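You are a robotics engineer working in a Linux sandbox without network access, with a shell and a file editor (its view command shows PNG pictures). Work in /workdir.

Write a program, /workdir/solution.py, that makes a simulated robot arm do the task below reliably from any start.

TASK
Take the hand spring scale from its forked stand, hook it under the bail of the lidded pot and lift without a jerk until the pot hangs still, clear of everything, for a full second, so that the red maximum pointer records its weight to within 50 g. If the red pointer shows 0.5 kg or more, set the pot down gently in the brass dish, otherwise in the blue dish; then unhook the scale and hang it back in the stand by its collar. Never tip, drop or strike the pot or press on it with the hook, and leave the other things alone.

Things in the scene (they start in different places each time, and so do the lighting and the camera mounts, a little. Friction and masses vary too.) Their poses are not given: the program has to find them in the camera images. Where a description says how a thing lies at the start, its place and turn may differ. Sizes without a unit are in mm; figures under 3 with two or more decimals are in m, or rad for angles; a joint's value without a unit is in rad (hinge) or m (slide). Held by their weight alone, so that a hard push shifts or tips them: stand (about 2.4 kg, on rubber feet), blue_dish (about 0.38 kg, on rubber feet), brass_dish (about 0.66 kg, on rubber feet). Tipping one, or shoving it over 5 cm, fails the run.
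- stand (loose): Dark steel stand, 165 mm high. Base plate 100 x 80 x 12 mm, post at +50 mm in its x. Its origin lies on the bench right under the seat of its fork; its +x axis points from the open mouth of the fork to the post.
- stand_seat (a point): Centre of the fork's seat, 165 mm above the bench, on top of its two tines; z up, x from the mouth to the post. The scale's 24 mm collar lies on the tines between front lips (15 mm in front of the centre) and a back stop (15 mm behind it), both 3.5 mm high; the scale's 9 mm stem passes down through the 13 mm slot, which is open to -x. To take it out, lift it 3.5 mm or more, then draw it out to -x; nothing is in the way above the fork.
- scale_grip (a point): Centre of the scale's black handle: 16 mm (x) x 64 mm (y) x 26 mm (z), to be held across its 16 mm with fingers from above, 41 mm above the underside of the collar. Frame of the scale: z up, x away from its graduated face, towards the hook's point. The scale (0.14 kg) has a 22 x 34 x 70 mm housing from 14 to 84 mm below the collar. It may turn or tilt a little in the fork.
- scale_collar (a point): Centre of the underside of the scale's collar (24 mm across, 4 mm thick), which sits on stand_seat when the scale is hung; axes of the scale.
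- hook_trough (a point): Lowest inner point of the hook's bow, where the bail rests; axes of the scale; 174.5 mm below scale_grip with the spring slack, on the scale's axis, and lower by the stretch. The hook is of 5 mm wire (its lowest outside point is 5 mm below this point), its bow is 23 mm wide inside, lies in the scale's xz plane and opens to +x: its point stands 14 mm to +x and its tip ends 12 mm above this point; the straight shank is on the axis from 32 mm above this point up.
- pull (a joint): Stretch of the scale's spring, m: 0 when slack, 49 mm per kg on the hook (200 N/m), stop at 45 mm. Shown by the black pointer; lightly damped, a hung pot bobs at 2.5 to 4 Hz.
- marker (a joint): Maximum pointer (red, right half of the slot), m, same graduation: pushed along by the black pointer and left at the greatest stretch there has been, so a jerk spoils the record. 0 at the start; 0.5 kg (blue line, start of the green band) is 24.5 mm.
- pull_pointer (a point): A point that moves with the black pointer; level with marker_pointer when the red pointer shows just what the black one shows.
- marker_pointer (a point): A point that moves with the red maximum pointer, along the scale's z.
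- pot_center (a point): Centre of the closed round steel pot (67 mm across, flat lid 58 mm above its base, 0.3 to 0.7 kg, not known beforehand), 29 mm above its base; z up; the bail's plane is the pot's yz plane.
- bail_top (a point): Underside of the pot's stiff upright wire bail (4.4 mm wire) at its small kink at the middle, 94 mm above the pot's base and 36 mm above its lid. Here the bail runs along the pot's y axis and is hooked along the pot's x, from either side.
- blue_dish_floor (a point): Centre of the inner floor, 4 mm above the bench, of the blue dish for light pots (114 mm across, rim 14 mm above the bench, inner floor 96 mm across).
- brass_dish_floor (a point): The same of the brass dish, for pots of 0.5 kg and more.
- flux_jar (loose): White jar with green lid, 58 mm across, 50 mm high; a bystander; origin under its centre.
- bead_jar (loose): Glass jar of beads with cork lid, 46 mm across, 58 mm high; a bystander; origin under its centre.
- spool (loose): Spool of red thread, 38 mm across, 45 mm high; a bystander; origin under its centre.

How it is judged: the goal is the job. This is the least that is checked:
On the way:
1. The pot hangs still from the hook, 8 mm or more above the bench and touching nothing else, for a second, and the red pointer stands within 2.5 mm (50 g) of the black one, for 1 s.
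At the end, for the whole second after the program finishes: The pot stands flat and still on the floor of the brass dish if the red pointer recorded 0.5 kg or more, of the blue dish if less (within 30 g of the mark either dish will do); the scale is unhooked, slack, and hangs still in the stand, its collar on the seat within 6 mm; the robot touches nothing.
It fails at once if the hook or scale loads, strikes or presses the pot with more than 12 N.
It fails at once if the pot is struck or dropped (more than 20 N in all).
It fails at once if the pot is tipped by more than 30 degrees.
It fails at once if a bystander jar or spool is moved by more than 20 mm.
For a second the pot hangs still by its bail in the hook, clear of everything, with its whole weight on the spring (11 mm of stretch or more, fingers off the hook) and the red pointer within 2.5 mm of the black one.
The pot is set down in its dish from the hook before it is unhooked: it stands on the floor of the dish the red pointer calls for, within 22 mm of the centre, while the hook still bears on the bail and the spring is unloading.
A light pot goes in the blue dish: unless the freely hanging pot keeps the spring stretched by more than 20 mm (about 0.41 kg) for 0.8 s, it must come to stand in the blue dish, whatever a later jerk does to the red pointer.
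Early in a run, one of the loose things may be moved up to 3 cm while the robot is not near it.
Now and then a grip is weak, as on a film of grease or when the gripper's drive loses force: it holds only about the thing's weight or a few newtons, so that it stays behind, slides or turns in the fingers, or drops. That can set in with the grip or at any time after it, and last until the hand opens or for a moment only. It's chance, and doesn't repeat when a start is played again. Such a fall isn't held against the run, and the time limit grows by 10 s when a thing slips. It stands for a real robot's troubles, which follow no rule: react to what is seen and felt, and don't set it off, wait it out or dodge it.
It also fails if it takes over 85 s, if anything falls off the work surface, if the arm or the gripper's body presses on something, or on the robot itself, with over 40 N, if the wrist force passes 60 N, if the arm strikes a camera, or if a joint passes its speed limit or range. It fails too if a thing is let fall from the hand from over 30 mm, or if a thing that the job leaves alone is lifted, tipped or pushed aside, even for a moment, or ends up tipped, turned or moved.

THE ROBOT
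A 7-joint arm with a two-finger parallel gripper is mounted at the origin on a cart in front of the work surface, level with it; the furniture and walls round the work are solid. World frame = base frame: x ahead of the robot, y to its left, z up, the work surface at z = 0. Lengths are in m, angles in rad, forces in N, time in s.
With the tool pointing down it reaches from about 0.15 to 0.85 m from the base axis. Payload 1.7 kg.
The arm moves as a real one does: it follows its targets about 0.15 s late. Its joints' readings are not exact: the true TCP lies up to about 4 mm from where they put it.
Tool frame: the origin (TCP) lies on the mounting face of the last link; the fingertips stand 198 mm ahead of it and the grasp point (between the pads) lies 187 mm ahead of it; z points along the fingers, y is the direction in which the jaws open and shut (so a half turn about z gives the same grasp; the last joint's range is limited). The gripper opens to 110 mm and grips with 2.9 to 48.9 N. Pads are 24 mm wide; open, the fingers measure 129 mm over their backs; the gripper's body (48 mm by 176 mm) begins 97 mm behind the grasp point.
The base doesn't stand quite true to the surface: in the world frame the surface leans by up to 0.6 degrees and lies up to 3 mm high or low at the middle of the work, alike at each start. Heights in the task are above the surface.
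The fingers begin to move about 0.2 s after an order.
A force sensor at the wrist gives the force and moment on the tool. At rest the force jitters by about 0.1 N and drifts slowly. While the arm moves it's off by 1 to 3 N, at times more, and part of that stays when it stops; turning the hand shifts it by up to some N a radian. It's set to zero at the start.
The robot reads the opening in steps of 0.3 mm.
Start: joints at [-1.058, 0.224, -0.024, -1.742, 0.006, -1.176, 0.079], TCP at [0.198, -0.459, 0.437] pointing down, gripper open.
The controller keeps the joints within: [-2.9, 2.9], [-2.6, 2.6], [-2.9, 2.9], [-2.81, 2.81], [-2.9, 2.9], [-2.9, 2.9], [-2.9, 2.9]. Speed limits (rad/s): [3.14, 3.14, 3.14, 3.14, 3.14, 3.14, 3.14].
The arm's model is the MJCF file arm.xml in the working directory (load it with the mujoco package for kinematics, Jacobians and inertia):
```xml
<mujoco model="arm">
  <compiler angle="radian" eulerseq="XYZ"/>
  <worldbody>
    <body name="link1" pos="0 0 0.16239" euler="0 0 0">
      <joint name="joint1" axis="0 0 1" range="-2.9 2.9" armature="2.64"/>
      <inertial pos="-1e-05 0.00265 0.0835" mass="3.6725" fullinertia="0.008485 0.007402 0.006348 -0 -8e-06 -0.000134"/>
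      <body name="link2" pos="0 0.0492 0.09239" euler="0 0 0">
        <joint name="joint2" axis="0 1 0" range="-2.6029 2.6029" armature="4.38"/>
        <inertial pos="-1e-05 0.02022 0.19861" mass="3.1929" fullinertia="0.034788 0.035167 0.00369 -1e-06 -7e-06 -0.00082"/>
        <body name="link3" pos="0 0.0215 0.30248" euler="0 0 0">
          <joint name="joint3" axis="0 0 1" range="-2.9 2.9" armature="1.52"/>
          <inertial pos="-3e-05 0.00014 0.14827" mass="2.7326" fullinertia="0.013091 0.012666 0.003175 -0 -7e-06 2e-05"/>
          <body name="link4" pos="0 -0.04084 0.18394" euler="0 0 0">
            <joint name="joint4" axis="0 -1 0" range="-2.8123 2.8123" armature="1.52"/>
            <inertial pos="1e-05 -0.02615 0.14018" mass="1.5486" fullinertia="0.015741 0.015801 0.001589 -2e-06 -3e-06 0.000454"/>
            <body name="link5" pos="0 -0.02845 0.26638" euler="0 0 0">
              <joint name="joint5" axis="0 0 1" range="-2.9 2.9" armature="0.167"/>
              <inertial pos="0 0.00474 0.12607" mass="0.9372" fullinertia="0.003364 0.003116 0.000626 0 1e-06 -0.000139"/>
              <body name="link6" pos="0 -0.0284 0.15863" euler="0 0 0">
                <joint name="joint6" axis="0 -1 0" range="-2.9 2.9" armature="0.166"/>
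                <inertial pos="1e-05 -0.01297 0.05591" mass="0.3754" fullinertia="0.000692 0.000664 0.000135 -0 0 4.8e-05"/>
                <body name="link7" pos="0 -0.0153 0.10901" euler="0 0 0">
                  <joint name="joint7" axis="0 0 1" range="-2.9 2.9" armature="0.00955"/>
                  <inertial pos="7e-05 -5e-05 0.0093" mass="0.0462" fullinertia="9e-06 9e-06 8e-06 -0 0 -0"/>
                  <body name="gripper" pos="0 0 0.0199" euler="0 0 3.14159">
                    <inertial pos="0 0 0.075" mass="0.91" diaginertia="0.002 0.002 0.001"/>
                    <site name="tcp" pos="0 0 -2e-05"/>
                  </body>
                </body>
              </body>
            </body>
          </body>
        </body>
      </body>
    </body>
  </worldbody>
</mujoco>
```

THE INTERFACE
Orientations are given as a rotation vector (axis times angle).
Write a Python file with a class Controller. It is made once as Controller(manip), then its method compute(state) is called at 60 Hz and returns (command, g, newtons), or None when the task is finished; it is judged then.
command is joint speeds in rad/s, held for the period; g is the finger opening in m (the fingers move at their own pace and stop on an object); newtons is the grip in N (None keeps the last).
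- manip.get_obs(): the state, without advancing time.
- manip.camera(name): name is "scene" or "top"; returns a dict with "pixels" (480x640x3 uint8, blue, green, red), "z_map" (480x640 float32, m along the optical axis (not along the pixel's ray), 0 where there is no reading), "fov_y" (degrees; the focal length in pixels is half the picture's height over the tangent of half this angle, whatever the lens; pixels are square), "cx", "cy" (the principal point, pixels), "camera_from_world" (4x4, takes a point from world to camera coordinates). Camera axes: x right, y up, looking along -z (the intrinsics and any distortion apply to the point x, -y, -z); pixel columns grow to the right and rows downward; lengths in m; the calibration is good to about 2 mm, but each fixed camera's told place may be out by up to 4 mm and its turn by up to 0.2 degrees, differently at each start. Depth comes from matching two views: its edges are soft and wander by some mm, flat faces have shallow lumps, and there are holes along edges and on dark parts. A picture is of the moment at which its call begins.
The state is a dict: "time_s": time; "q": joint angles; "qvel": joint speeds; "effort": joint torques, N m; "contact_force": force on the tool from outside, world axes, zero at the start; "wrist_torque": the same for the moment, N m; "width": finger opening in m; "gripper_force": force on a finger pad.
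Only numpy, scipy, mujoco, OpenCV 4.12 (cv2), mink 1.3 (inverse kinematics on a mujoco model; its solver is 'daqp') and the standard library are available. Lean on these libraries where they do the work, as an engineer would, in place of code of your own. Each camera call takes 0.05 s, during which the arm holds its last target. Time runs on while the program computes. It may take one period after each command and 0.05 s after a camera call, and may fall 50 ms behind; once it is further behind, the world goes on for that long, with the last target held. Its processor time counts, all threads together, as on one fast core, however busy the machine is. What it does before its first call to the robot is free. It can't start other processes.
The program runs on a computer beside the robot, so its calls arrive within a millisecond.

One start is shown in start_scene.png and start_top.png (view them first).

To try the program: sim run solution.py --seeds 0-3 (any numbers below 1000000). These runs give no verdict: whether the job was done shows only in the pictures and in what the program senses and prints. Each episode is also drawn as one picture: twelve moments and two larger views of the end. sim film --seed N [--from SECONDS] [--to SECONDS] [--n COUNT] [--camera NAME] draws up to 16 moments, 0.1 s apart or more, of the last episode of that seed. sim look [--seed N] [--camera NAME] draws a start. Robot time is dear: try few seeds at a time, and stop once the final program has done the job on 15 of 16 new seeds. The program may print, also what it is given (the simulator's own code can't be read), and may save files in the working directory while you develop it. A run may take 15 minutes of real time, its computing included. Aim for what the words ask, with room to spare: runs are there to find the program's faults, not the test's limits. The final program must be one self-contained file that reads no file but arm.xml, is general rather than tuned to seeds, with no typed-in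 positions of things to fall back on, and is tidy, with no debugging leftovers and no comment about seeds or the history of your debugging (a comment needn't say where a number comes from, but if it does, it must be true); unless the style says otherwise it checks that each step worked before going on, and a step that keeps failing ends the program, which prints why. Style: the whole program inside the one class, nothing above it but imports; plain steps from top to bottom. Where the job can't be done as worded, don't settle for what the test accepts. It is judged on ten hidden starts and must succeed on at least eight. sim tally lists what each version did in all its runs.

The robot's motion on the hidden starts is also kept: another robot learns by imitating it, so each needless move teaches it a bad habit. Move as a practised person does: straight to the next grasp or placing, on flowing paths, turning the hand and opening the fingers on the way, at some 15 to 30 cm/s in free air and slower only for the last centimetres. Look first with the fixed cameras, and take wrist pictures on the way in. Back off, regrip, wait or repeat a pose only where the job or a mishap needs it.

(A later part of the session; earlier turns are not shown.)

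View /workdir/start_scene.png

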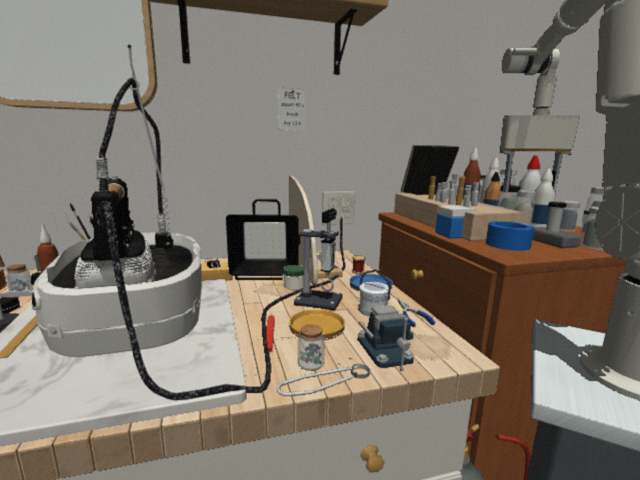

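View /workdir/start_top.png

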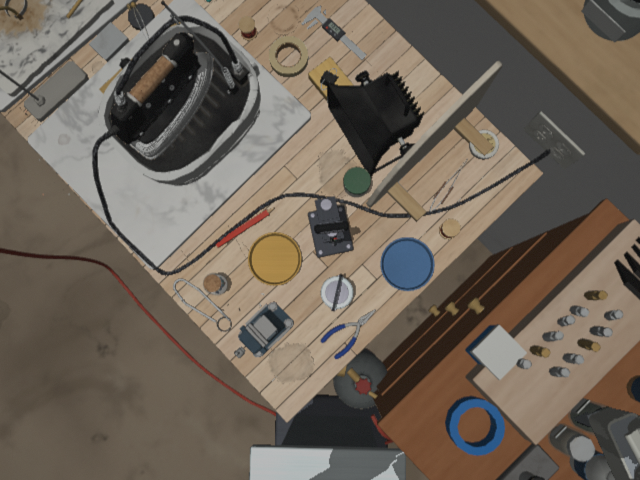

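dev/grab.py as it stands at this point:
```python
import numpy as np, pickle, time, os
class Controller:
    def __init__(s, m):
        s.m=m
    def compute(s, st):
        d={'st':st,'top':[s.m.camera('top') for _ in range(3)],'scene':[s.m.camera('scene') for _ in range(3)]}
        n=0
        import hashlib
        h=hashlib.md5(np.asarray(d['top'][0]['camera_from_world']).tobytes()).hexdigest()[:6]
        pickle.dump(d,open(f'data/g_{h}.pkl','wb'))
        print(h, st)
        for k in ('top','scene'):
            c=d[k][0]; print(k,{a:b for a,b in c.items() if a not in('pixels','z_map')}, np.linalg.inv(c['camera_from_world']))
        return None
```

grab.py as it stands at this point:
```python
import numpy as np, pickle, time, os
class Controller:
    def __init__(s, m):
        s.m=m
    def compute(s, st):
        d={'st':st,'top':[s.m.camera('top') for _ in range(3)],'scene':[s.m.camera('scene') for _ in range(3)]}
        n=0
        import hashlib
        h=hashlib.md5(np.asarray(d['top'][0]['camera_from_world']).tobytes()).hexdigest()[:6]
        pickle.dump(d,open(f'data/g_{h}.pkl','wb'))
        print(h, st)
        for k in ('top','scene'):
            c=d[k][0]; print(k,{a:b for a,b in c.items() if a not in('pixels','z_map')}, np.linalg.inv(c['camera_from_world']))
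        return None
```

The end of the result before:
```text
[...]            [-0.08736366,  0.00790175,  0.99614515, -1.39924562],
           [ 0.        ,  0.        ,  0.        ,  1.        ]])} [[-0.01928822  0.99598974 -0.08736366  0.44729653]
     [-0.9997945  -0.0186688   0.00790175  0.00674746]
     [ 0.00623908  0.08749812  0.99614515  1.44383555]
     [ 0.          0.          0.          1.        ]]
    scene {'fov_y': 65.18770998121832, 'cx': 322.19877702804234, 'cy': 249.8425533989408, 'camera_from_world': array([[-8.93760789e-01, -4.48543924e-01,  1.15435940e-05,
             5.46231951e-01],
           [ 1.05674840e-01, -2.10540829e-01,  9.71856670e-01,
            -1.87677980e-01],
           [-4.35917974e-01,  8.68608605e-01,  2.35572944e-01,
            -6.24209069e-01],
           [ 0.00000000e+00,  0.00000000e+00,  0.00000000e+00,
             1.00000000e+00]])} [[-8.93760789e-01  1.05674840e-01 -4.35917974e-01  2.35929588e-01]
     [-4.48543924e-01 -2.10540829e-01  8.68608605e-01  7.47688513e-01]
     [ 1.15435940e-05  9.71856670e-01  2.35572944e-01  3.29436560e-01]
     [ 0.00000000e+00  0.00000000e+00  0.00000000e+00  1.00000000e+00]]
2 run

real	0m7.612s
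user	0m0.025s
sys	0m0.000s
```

```bash
cd /workdir; cat > grab.py <<'E'
import numpy as np, pickle, hashlib
class Controller:
    def __init__(s, m):
        s.m=m
    def compute(s, st):
        d={'st':st,'top':[s.m.camera('top') for _ in range(3)],'scene':[s.m.camera('scene') for _ in range(3)]}
        h=hashlib.md5(np.asarray(d['top'][0]['camera_from_world']).tobytes()).hexdigest()[:6]
        pickle.dump(d,open(f'data/g_{h}.pkl','wb'))
        print('ID',h)
        return None
E
sim run grab.py --seeds 2-11 > /tmp/o.txt; python3 - <<'E'
import re,os
t=open('/tmp/o.txt').read()
for s,h in re.findall(r'seed (\d+):.*?ID (\w+)',t,re.S)+[('0','005c3e'),('1','aa5b87')]:
    os.rename(f'data/g_{h}.pkl',f'data/s{s}.pkl')
E
ls data pics
cat > dev/v1.py <<'E'
import numpy as np,pickle,cv2
T=[];S=[]
for s in range(12):
    d=pickle.load(open(f'data/s{s}.pkl','rb'))
    T.append(cv2.resize(d['top'][0]['pixels'][140:380,200:480],None,fx=1.7,fy=1.7,interpolation=cv2.INTER_CUBIC))
    S.append(cv2.resize(d['scene'][0]['pixels'][180:390,230:470],None,fx=2,fy=2,interpolation=cv2.INTER_CUBIC))
cv2.imwrite('dev/T.png',np.vstack([np.hstack(T[i:i+4]) for i in (0,4,8)]))
cv2.imwrite('dev/S.png',np.vstack([np.hstack(S[i:i+4]) for i in (0,4,8)]))
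E
python3 dev/v1.py
```

View /workdir/dev/T.png

View /workdir/dev/S.png

```text
data:
s0.pkl
s1.pkl
s10.pkl
s11.pkl
s2.pkl
s3.pkl
s4.pkl
s5.pkl
s6.pkl
s7.pkl
s8.pkl
s9.pkl

pics:
```

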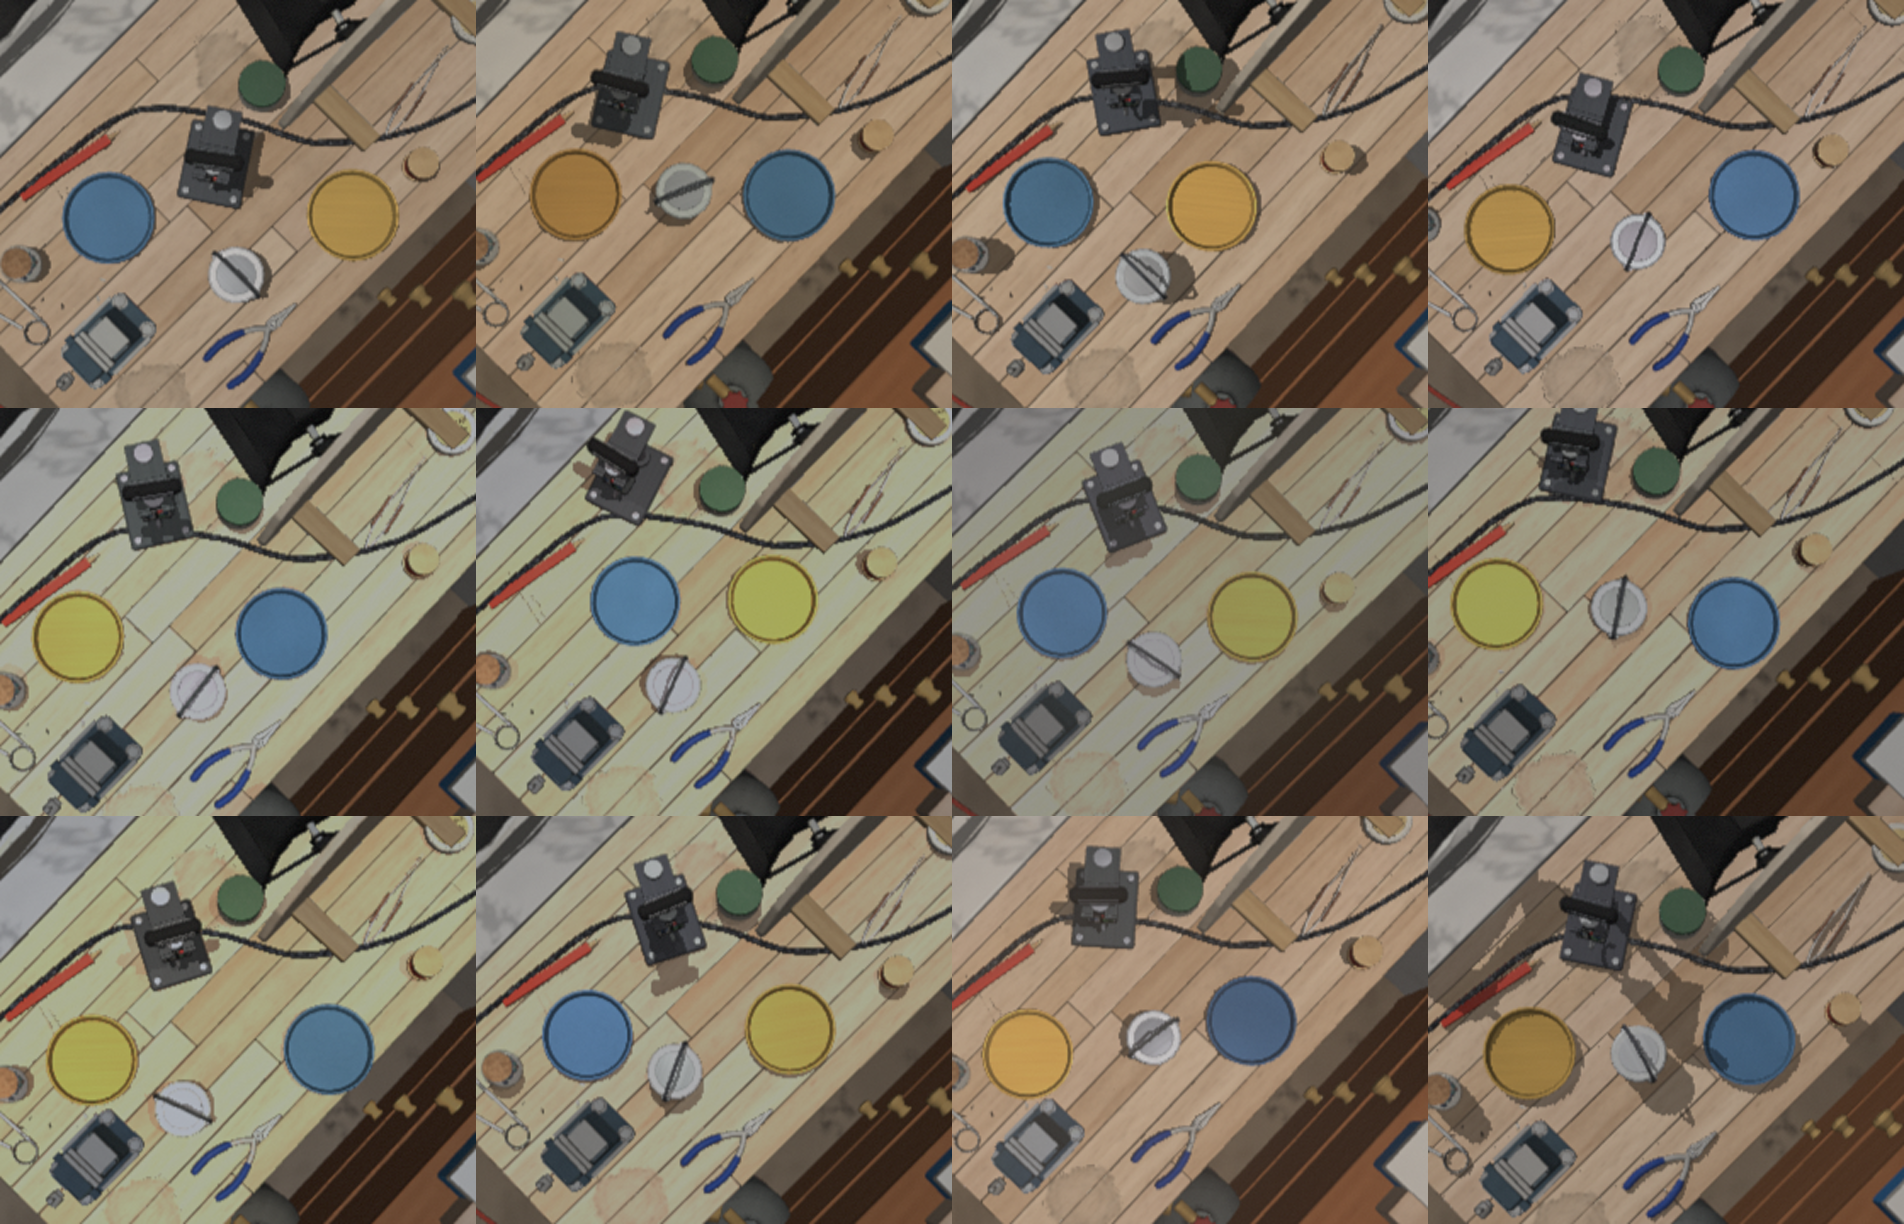

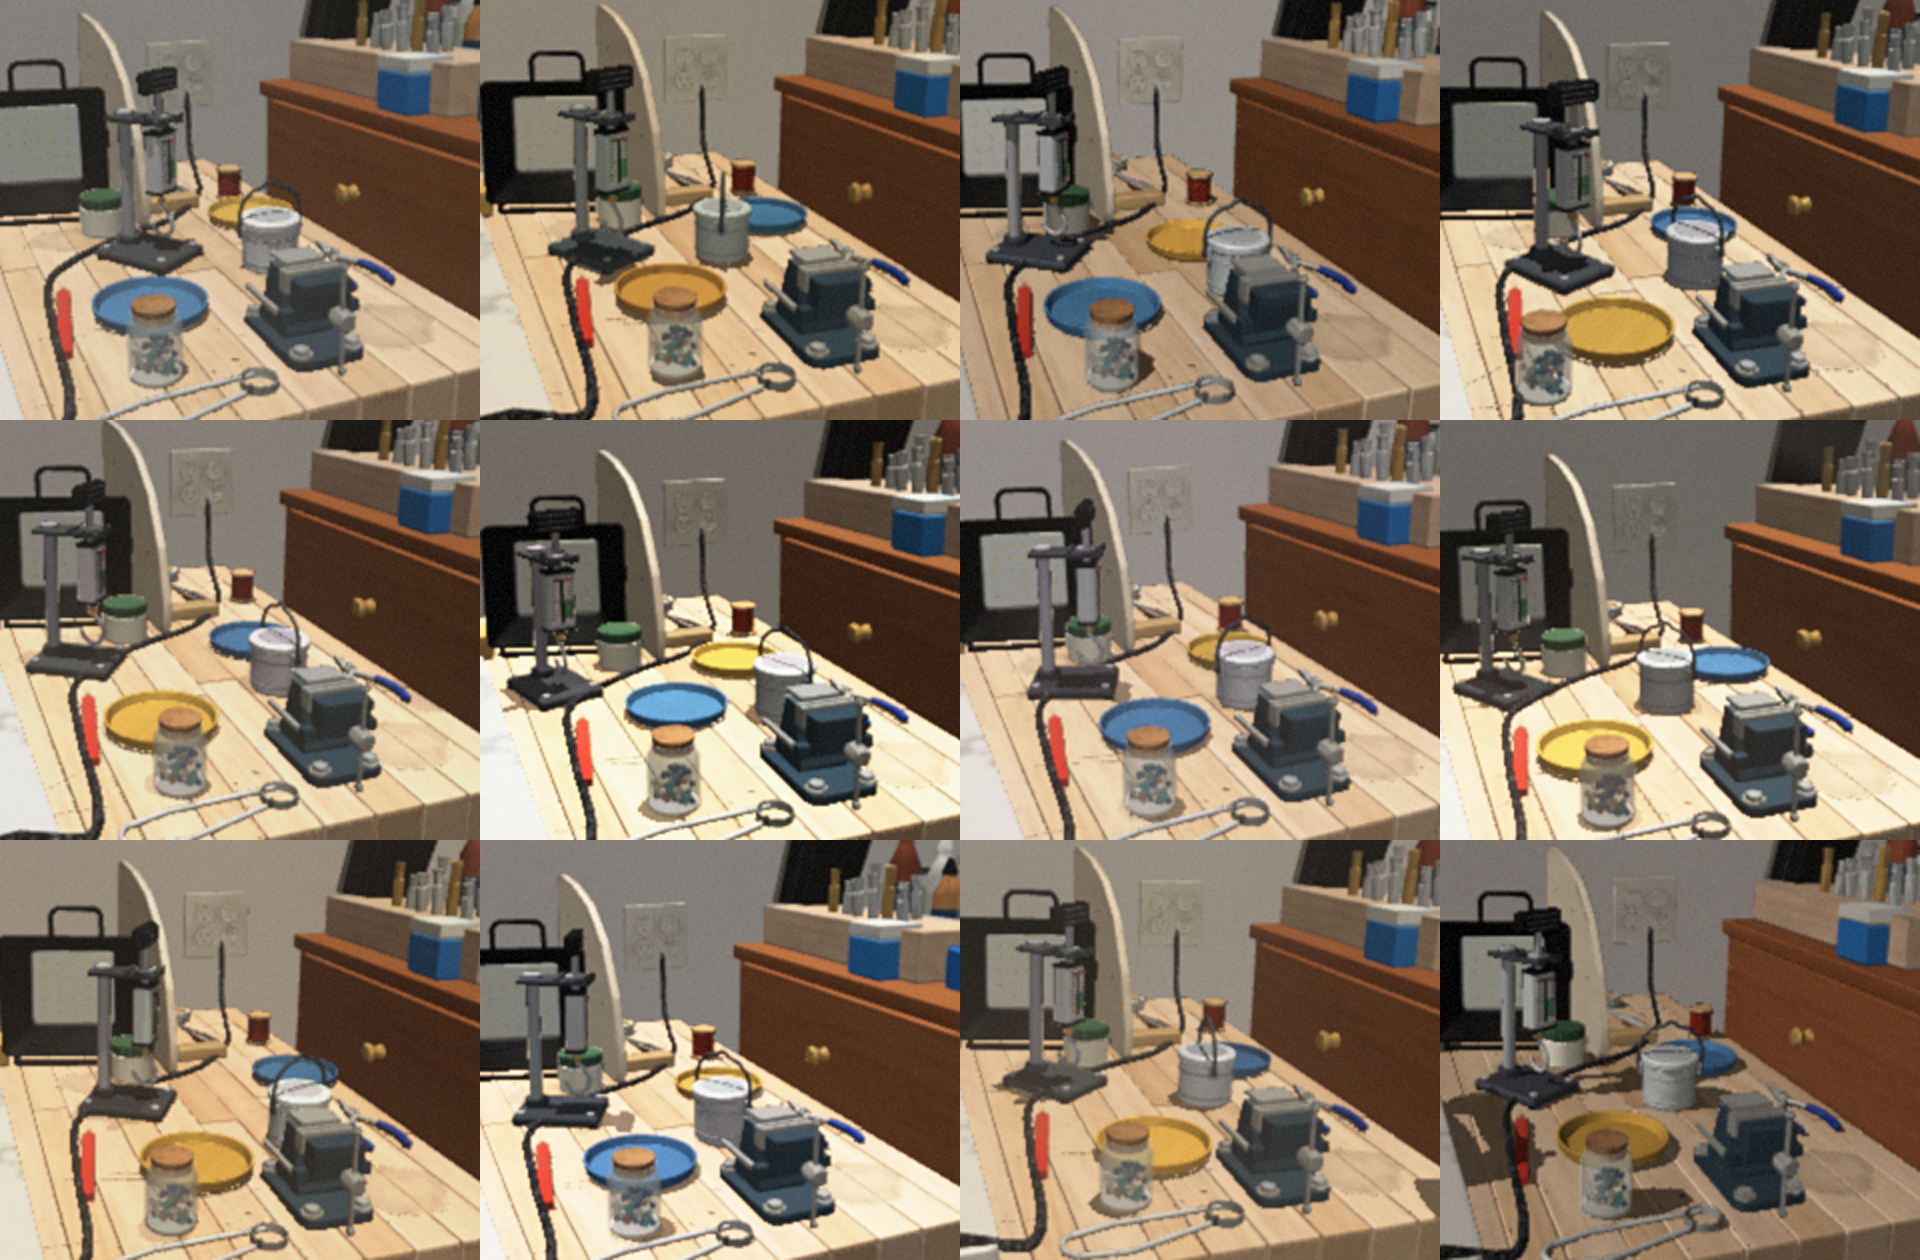

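```bash
cd /workdir; cat > dev/u.py <<'E'
import numpy as np,pickle,cv2
def load(s): return pickle.load(open(f'/workdir/data/s{s}.pkl','rb'))
def cloud(c):
    f=240/np.tan(np.radians(c['fov_y'])/2); z=c['z_map']
    v,u=np.mgrid[:480,:640]
    P=np.stack([(u-c['cx'])/f*z,-(v-c['cy'])/f*z,-z],-1)
    T=np.linalg.inv(c['camera_from_world'])
    W=P@T[:3,:3].T+T[:3,3]; W[z==0]=np.nan
    return W
def proj(c,P):
    f=240/np.tan(np.radians(c['fov_y'])/2);T=np.asarray(c['camera_from_world'])
    p=np.asarray(P)@T[:3,:3].T+T[:3,3]
    return np.stack([c['cx']+f*p[...,0]/-p[...,2],c['cy']-f*p[...,1]/-p[...,2]],-1)
def hm(z,lo,hi):
    im=cv2.applyColorMap(np.uint8(np.clip((np.nan_to_num(z)-lo)/(hi-lo),0,1)*255),cv2.COLORMAP_TURBO); im[np.isnan(z)]=0; return im
def up(i,k,m=cv2.INTER_NEAREST): return cv2.resize(i,None,fx=k,fy=k,interpolation=m)
E
cat > dev/v2.py <<'E'
from u import *
d=load(0);print(d['top'][0].keys())
W=cloud(d['top'][0]);V=cloud(d['scene'][0])
cv2.imwrite('A.png',up(np.vstack([np.hstack([hm(W[...,2],-.02,.3),hm(W[...,2],-.015,.015)]),np.hstack([hm(V[...,2],-.02,.3),hm(V[...,2],-.015,.015)])]),1.5))
R=[]
for s in (0,5,6):
    d=load(s); sl=np.s_[135:325,250:370]
    r=[up(d['top'][0]['pixels'][sl],3,cv2.INTER_CUBIC)]+[up(hm(cloud(c)[...,2],-.02,.24)[sl],3) for c in d['top'][:2]]
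    sl=np.s_[170:360,240:400]
    r+=[up(d['scene'][0]['pixels'][sl],3,cv2.INTER_CUBIC),up(hm(cloud(d['scene'][0])[...,1],-.2,.2)[sl],3)]
    R.append(np.hstack(r))
cv2.imwrite('B.png',np.vstack(R))
E
cd dev; python3 v2.py
```

View /workdir/dev/A.png

View /workdir/dev/B.png

```text
dict_keys(['pixels', 'z_map', 'fov_y', 'cx', 'cy', 'camera_from_world'])
```

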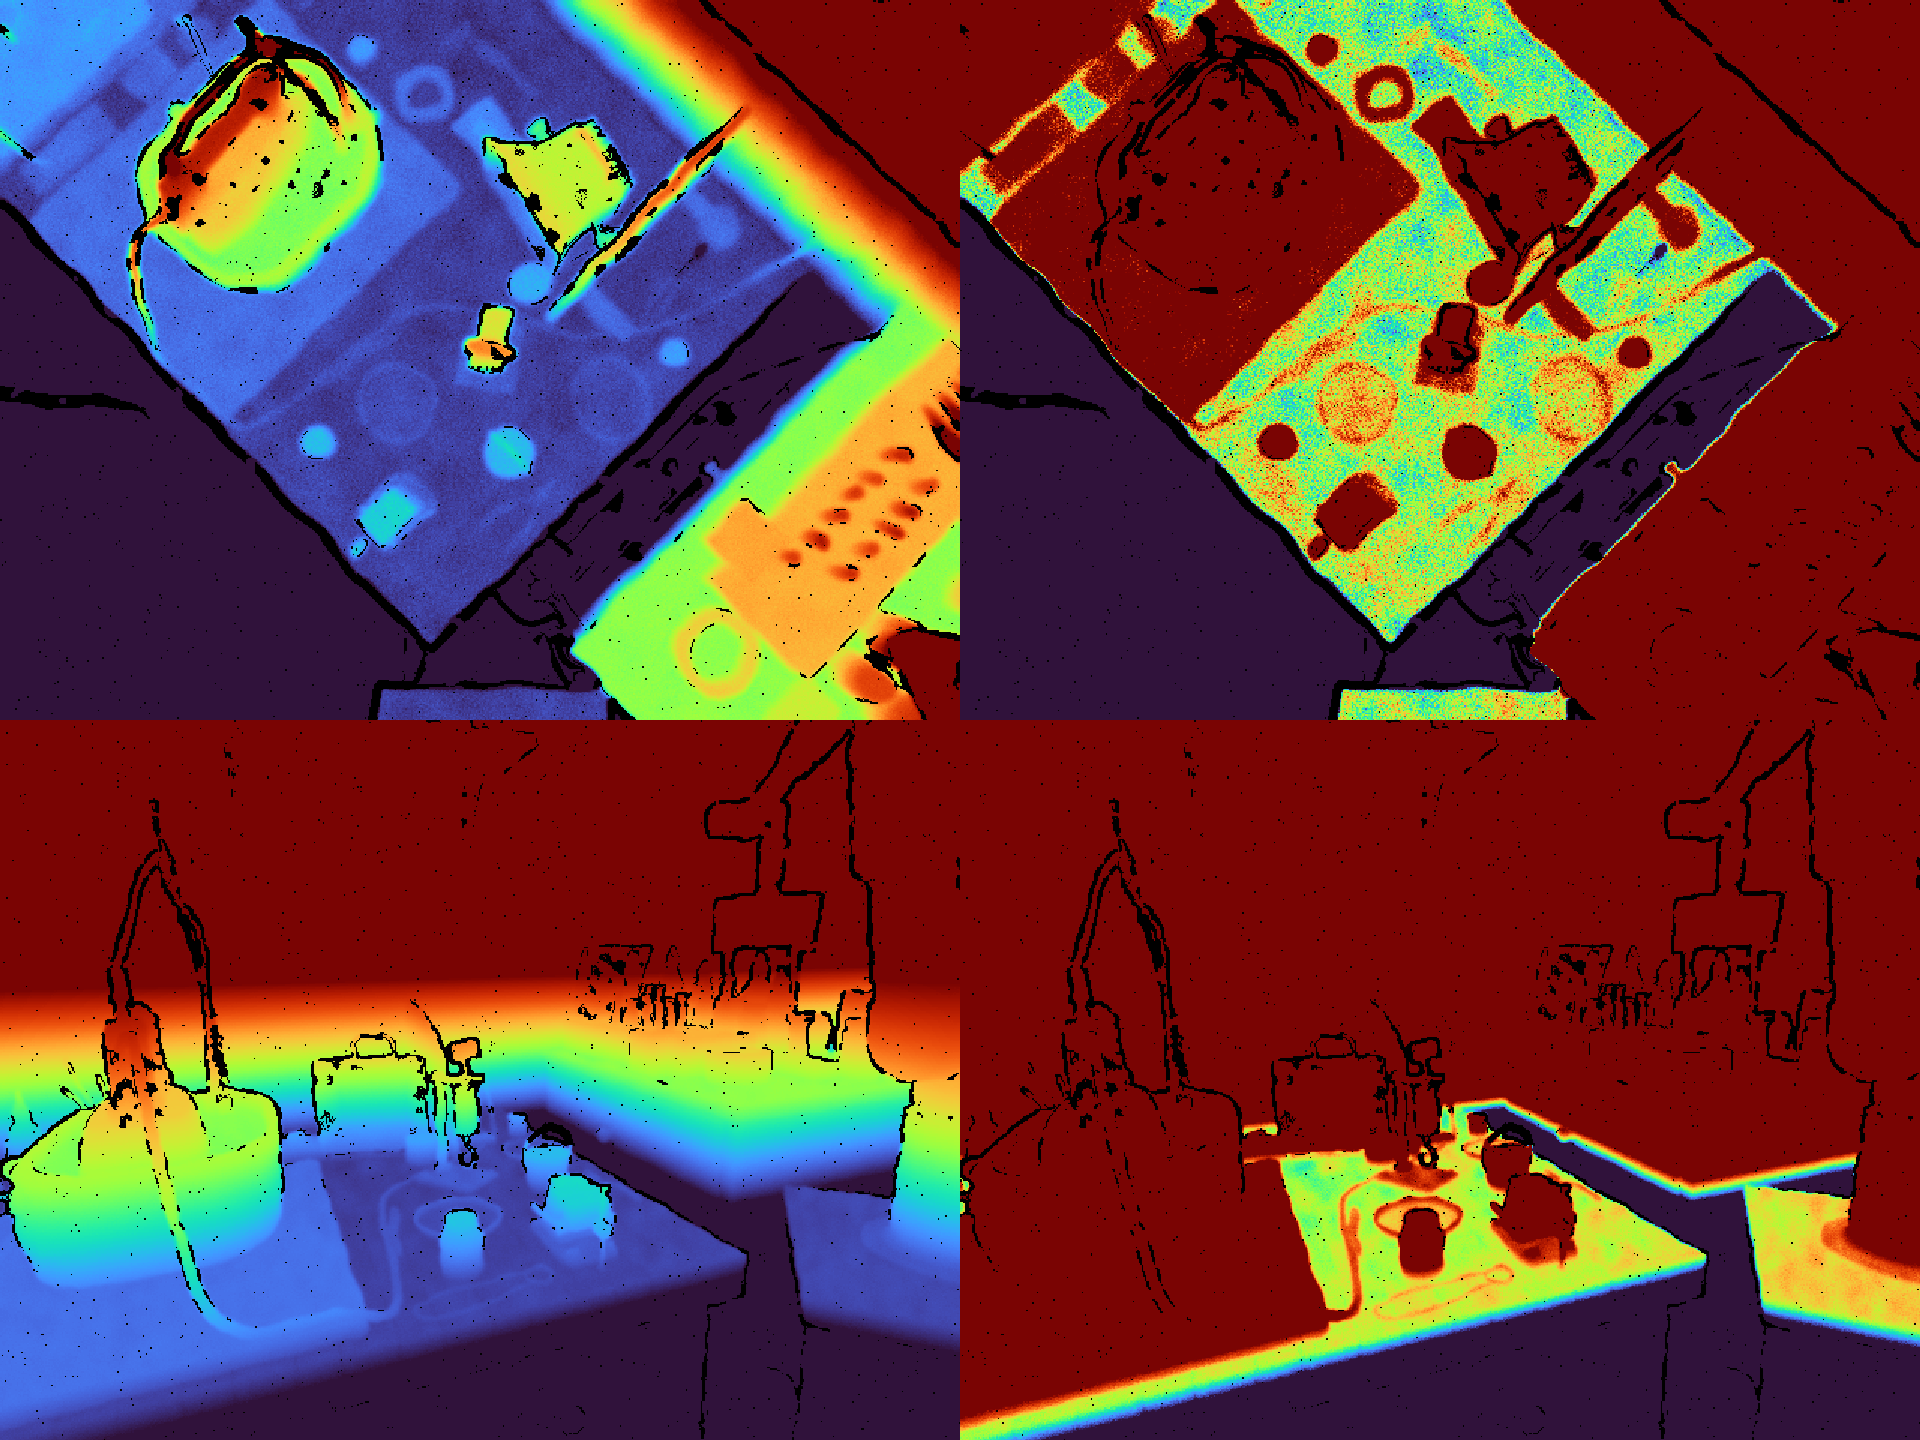

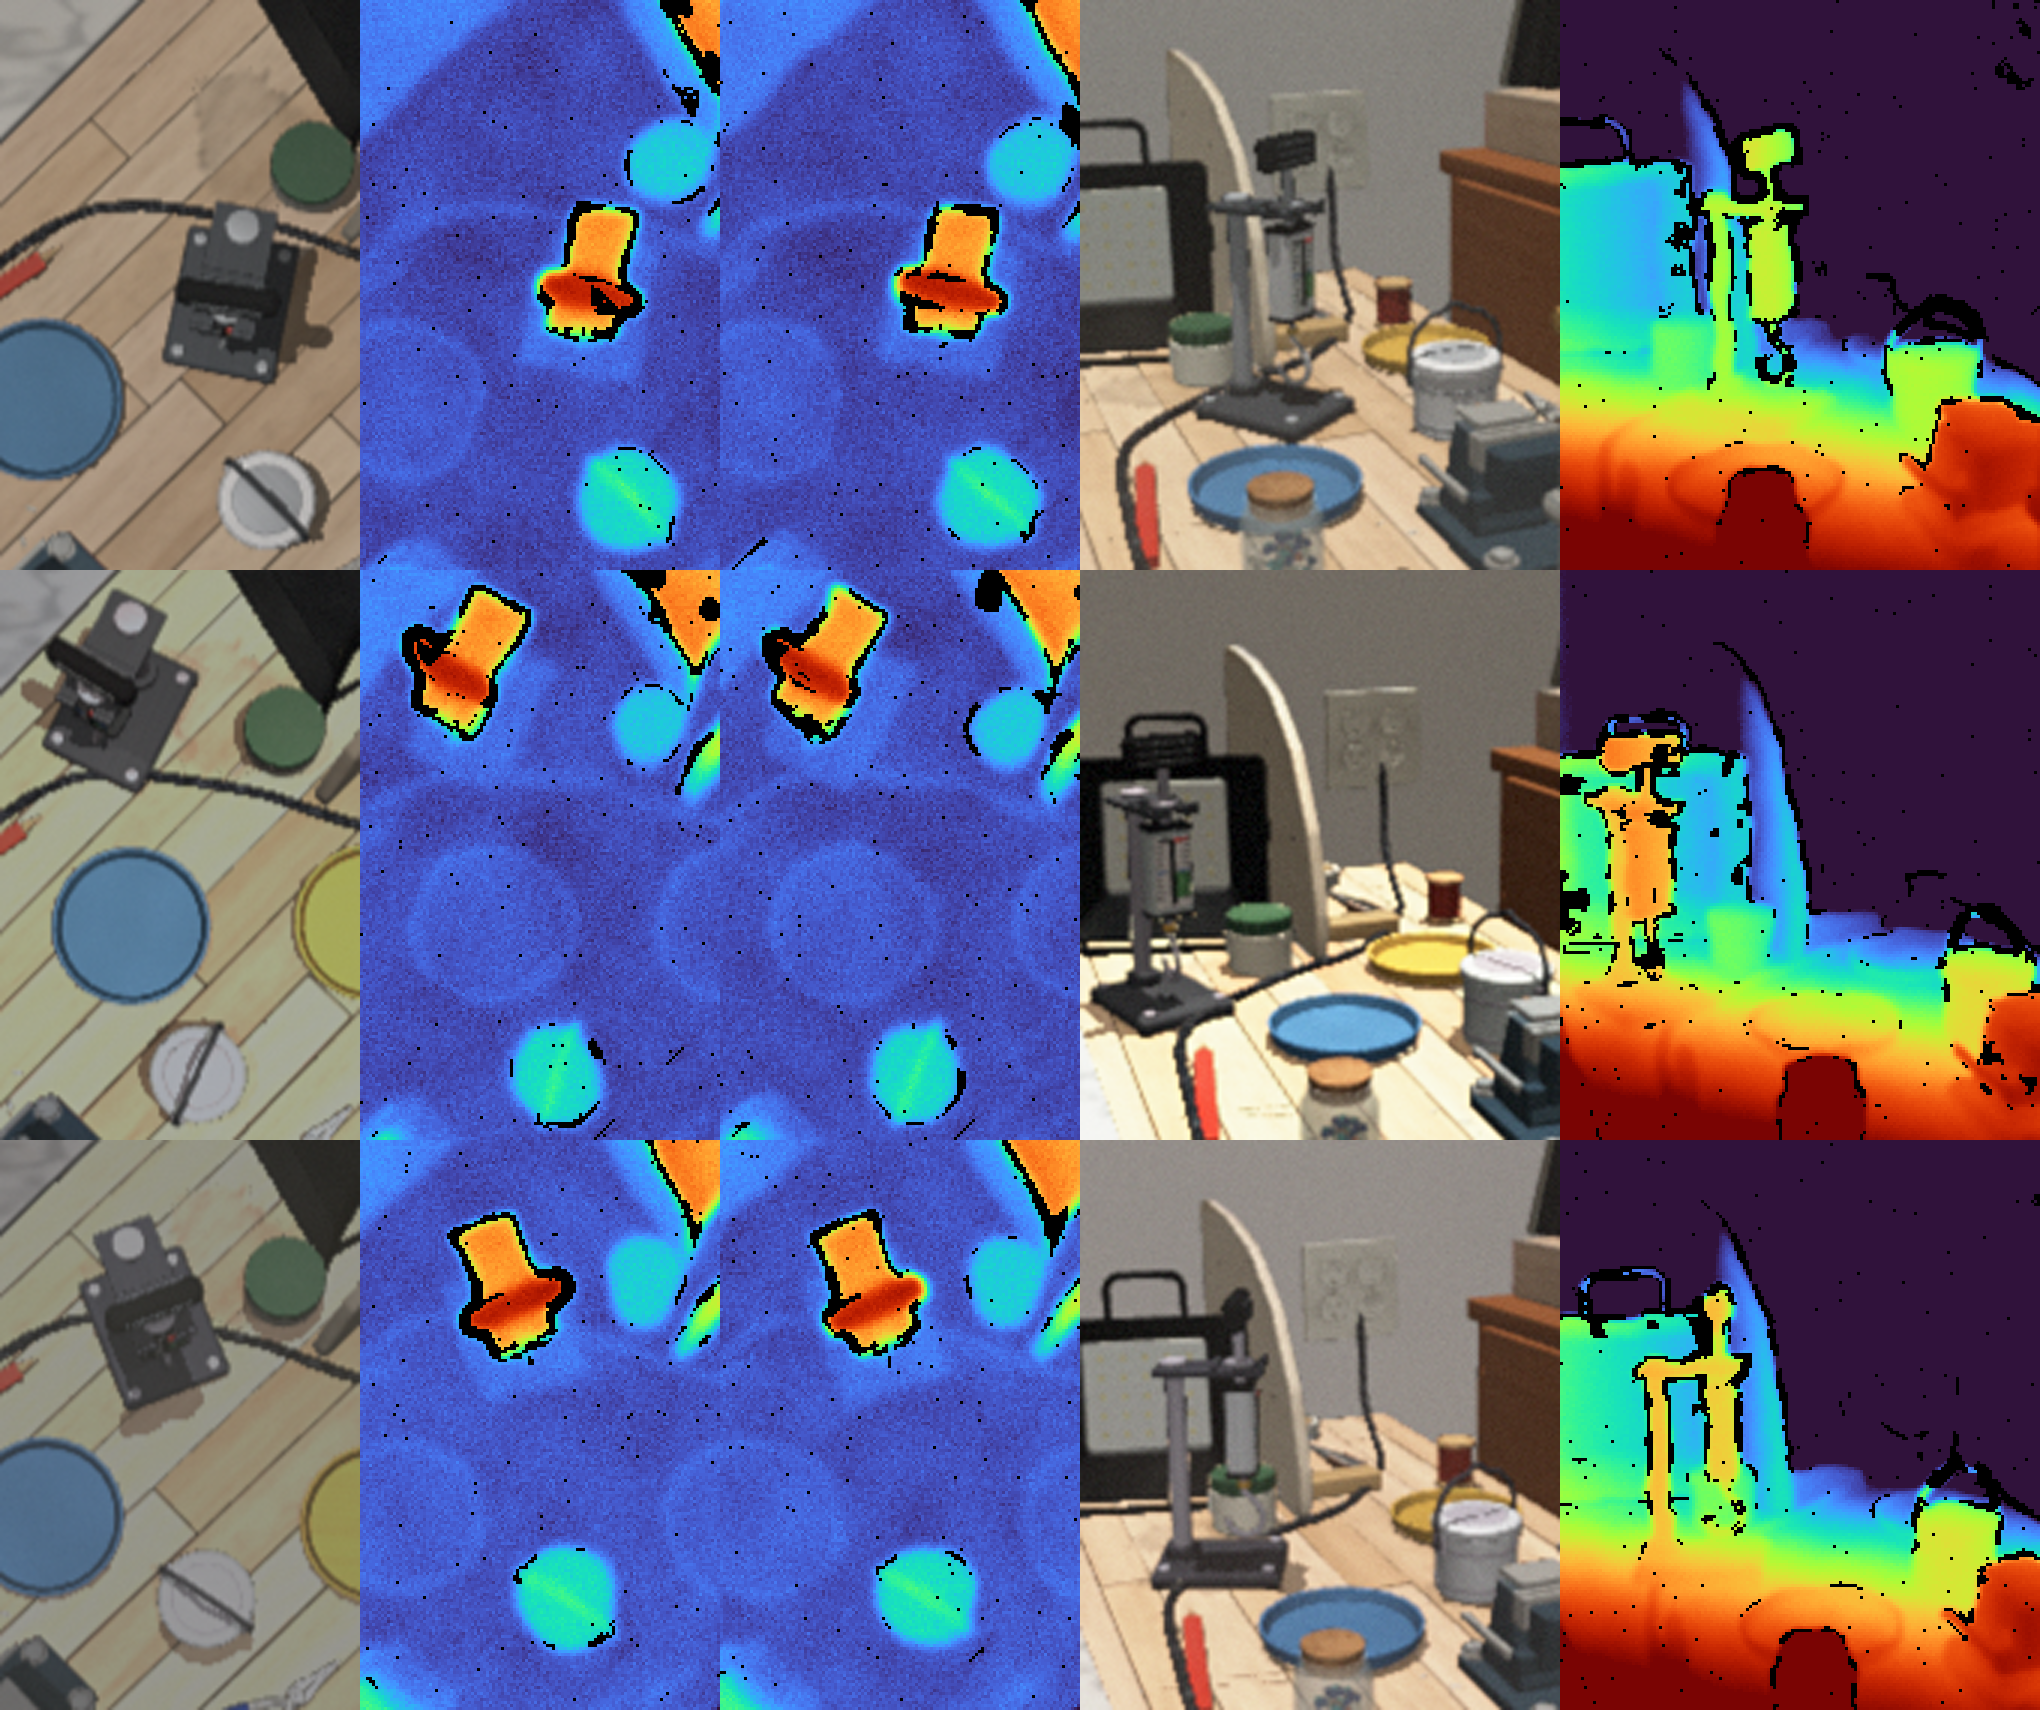

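```bash
cd /workdir/dev; cat > v3.py <<'E'
from u import *
from scipy import ndimage as ni
def plane(W):
    P=W[::4,::4].reshape(-1,3);P=P[np.isfinite(P[:,2])];P=P[(abs(P[:,2])<.015)&(np.hypot(P[:,0]-.55,P[:,1])<.3)]
    A=np.c_[P[:,:2]-[.55,0],np.ones(len(P))];k=np.ones(len(P),bool)
    for t in (.008,.005,.004,.004,.004):
        c=np.linalg.lstsq(A[k],P[k,2],rcond=None)[0];k=abs(A@c-P[:,2])<t
    return c
def rect(c,img,o,yaw,z,half=.08,n=320):
    g=np.linspace(-half,half,n);X,Y=np.meshgrid(g,-g)
    P=np.stack([o[0]+np.cos(yaw)*X-np.sin(yaw)*Y,o[1]+np.sin(yaw)*X+np.cos(yaw)*Y,X*0+z],-1)
    uv=proj(c,P).astype('f4');return cv2.remap(img,uv[...,0],uv[...,1],cv2.INTER_CUBIC)
if __name__=='__main__':
  acc=[]
  for s in range(12):
    d=load(s);c=d['top'][0];W=cloud(c);pl=plane(W);print(s,(pl*1000).round(1),(plane(cloud(d['scene'][0]))*1000).round(1),end=' ')
    h=W[...,2]-pl[2]
    img=np.mean([k['pixels'] for k in d['top']],0).astype('f4')
    m=(np.hypot(W[...,0]-.64,W[...,1]-.01)<.1)&(W[...,1]>-.07)
    hd=W[m&(h>.205)&(h<.23)][:,:2].mean(0)
    m=(np.hypot(W[...,0]-hd[0],W[...,1]-hd[1])<.062)&(W[...,0]>hd[0]+.03)&(abs(h-.165)<.012)
    m=ni.binary_erosion(ni.binary_closing(m),iterations=2); g=img.mean(2); 
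    print('plate h',np.nanmedian(h[m]).round(4),end=' ')
    l,n=ni.label(g>(g[m].max()+g[m].min())/2); b=l==np.bincount(l[m&(l>0)]).argmax()
    cap=np.nanmean(W[b],0)[:2]; yaw=np.arctan2(*(cap-hd)[::-1]);o=cap-.05*np.array([np.cos(yaw),np.sin(yaw)])
    print(o.round(4),np.degrees(yaw).round(1),np.linalg.norm(cap-hd).round(4))
    acc.append([rect(c,img,o,yaw,pl[2]+z,n=480) for z in(.012,.165,.219)])
  acc=np.array(acc)
  out=np.vstack([np.hstack(a) for a in [acc.mean(0),acc[0],acc[4],acc[6]]])
  out=np.uint8(255*(np.clip(out,0,255)/200).clip(0,1)**.7)
  for i in range(0,out.shape[0],30):
    for j in range(0,out.shape[1],30): cv2.circle(out,(j,i),3 if i%480==240 and j%480==240 else 1,(0,255,255),-1)
  cv2.imwrite('A.png',out)
E
python3 v3.py; cd ..; sim look --seed 0; sim look --seed 0 --camera foo; ls pics
```

View /workdir/dev/A.png

```text
0 [-4.3 -3.3  1.1] [-5.3 -0.6  1.2] plate h 0.1662 [0.5919 0.0117] -14.1 0.0481
1 [-4.6  4.1  5.8] [-2.3 -0.3 -1. ] plate h 0.1642 [0.6458 0.0682] -20.0 0.0542
2 [-0.1  4.   0.7] [-4.1 -0.4 -3.1] plate h 0.1667 [0.7138 0.1319] 61.1 0.1526
3 [-3.2 -3.4  2.3] [-1.7 -5.1  5.4] plate h 0.1661 [0.6108 0.0623] -13.5 0.0525
4 [-3.   2.3 -0.9] [-4.4 -0.9  4.1] plate h 0.1646 [0.6848 0.0439] 19.2 0.0514
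5 [3.3 1.  2.9] [-0.9 -6.8  3.6] plate h 0.1655 [0.702  0.0693] -19.7 0.0534
6 [-2.6 -1.1  4.5] [-3.4 -2.3  5.4] plate h 0.1654 [0.6532 0.0321] 24.5 0.0515
7 [1.6 2.6 4.9] [-2.5 -2.  -0.3] plate h 0.1648 [0.7085 0.0508] -13.8 0.0545
8 [-3.3 -0.   7.5] [-0.5 -3.5  3.3] plate h 0.1658 [0.6298 0.0331] 13.1 0.0515
9 [-1.9  1.4  0.3] [-4.   1.4  1. ] plate h 0.1664 [0.8152 0.1809] 43.0 0.2629
10 [-1.9  5.3  1.2] [-3.  -1.2  3.2] plate h 0.1666 [0.6667 0.0447] -2.3 0.0505
11 [-3.6 -0.5  6.2] [-4.8 -4.7  4.1] plate h 0.165 [0.8484 0.233 ] 43.5 0.3092
picture: /workdir/pics/look_1.png
look_1.png
refused: cameras: scene, top
```

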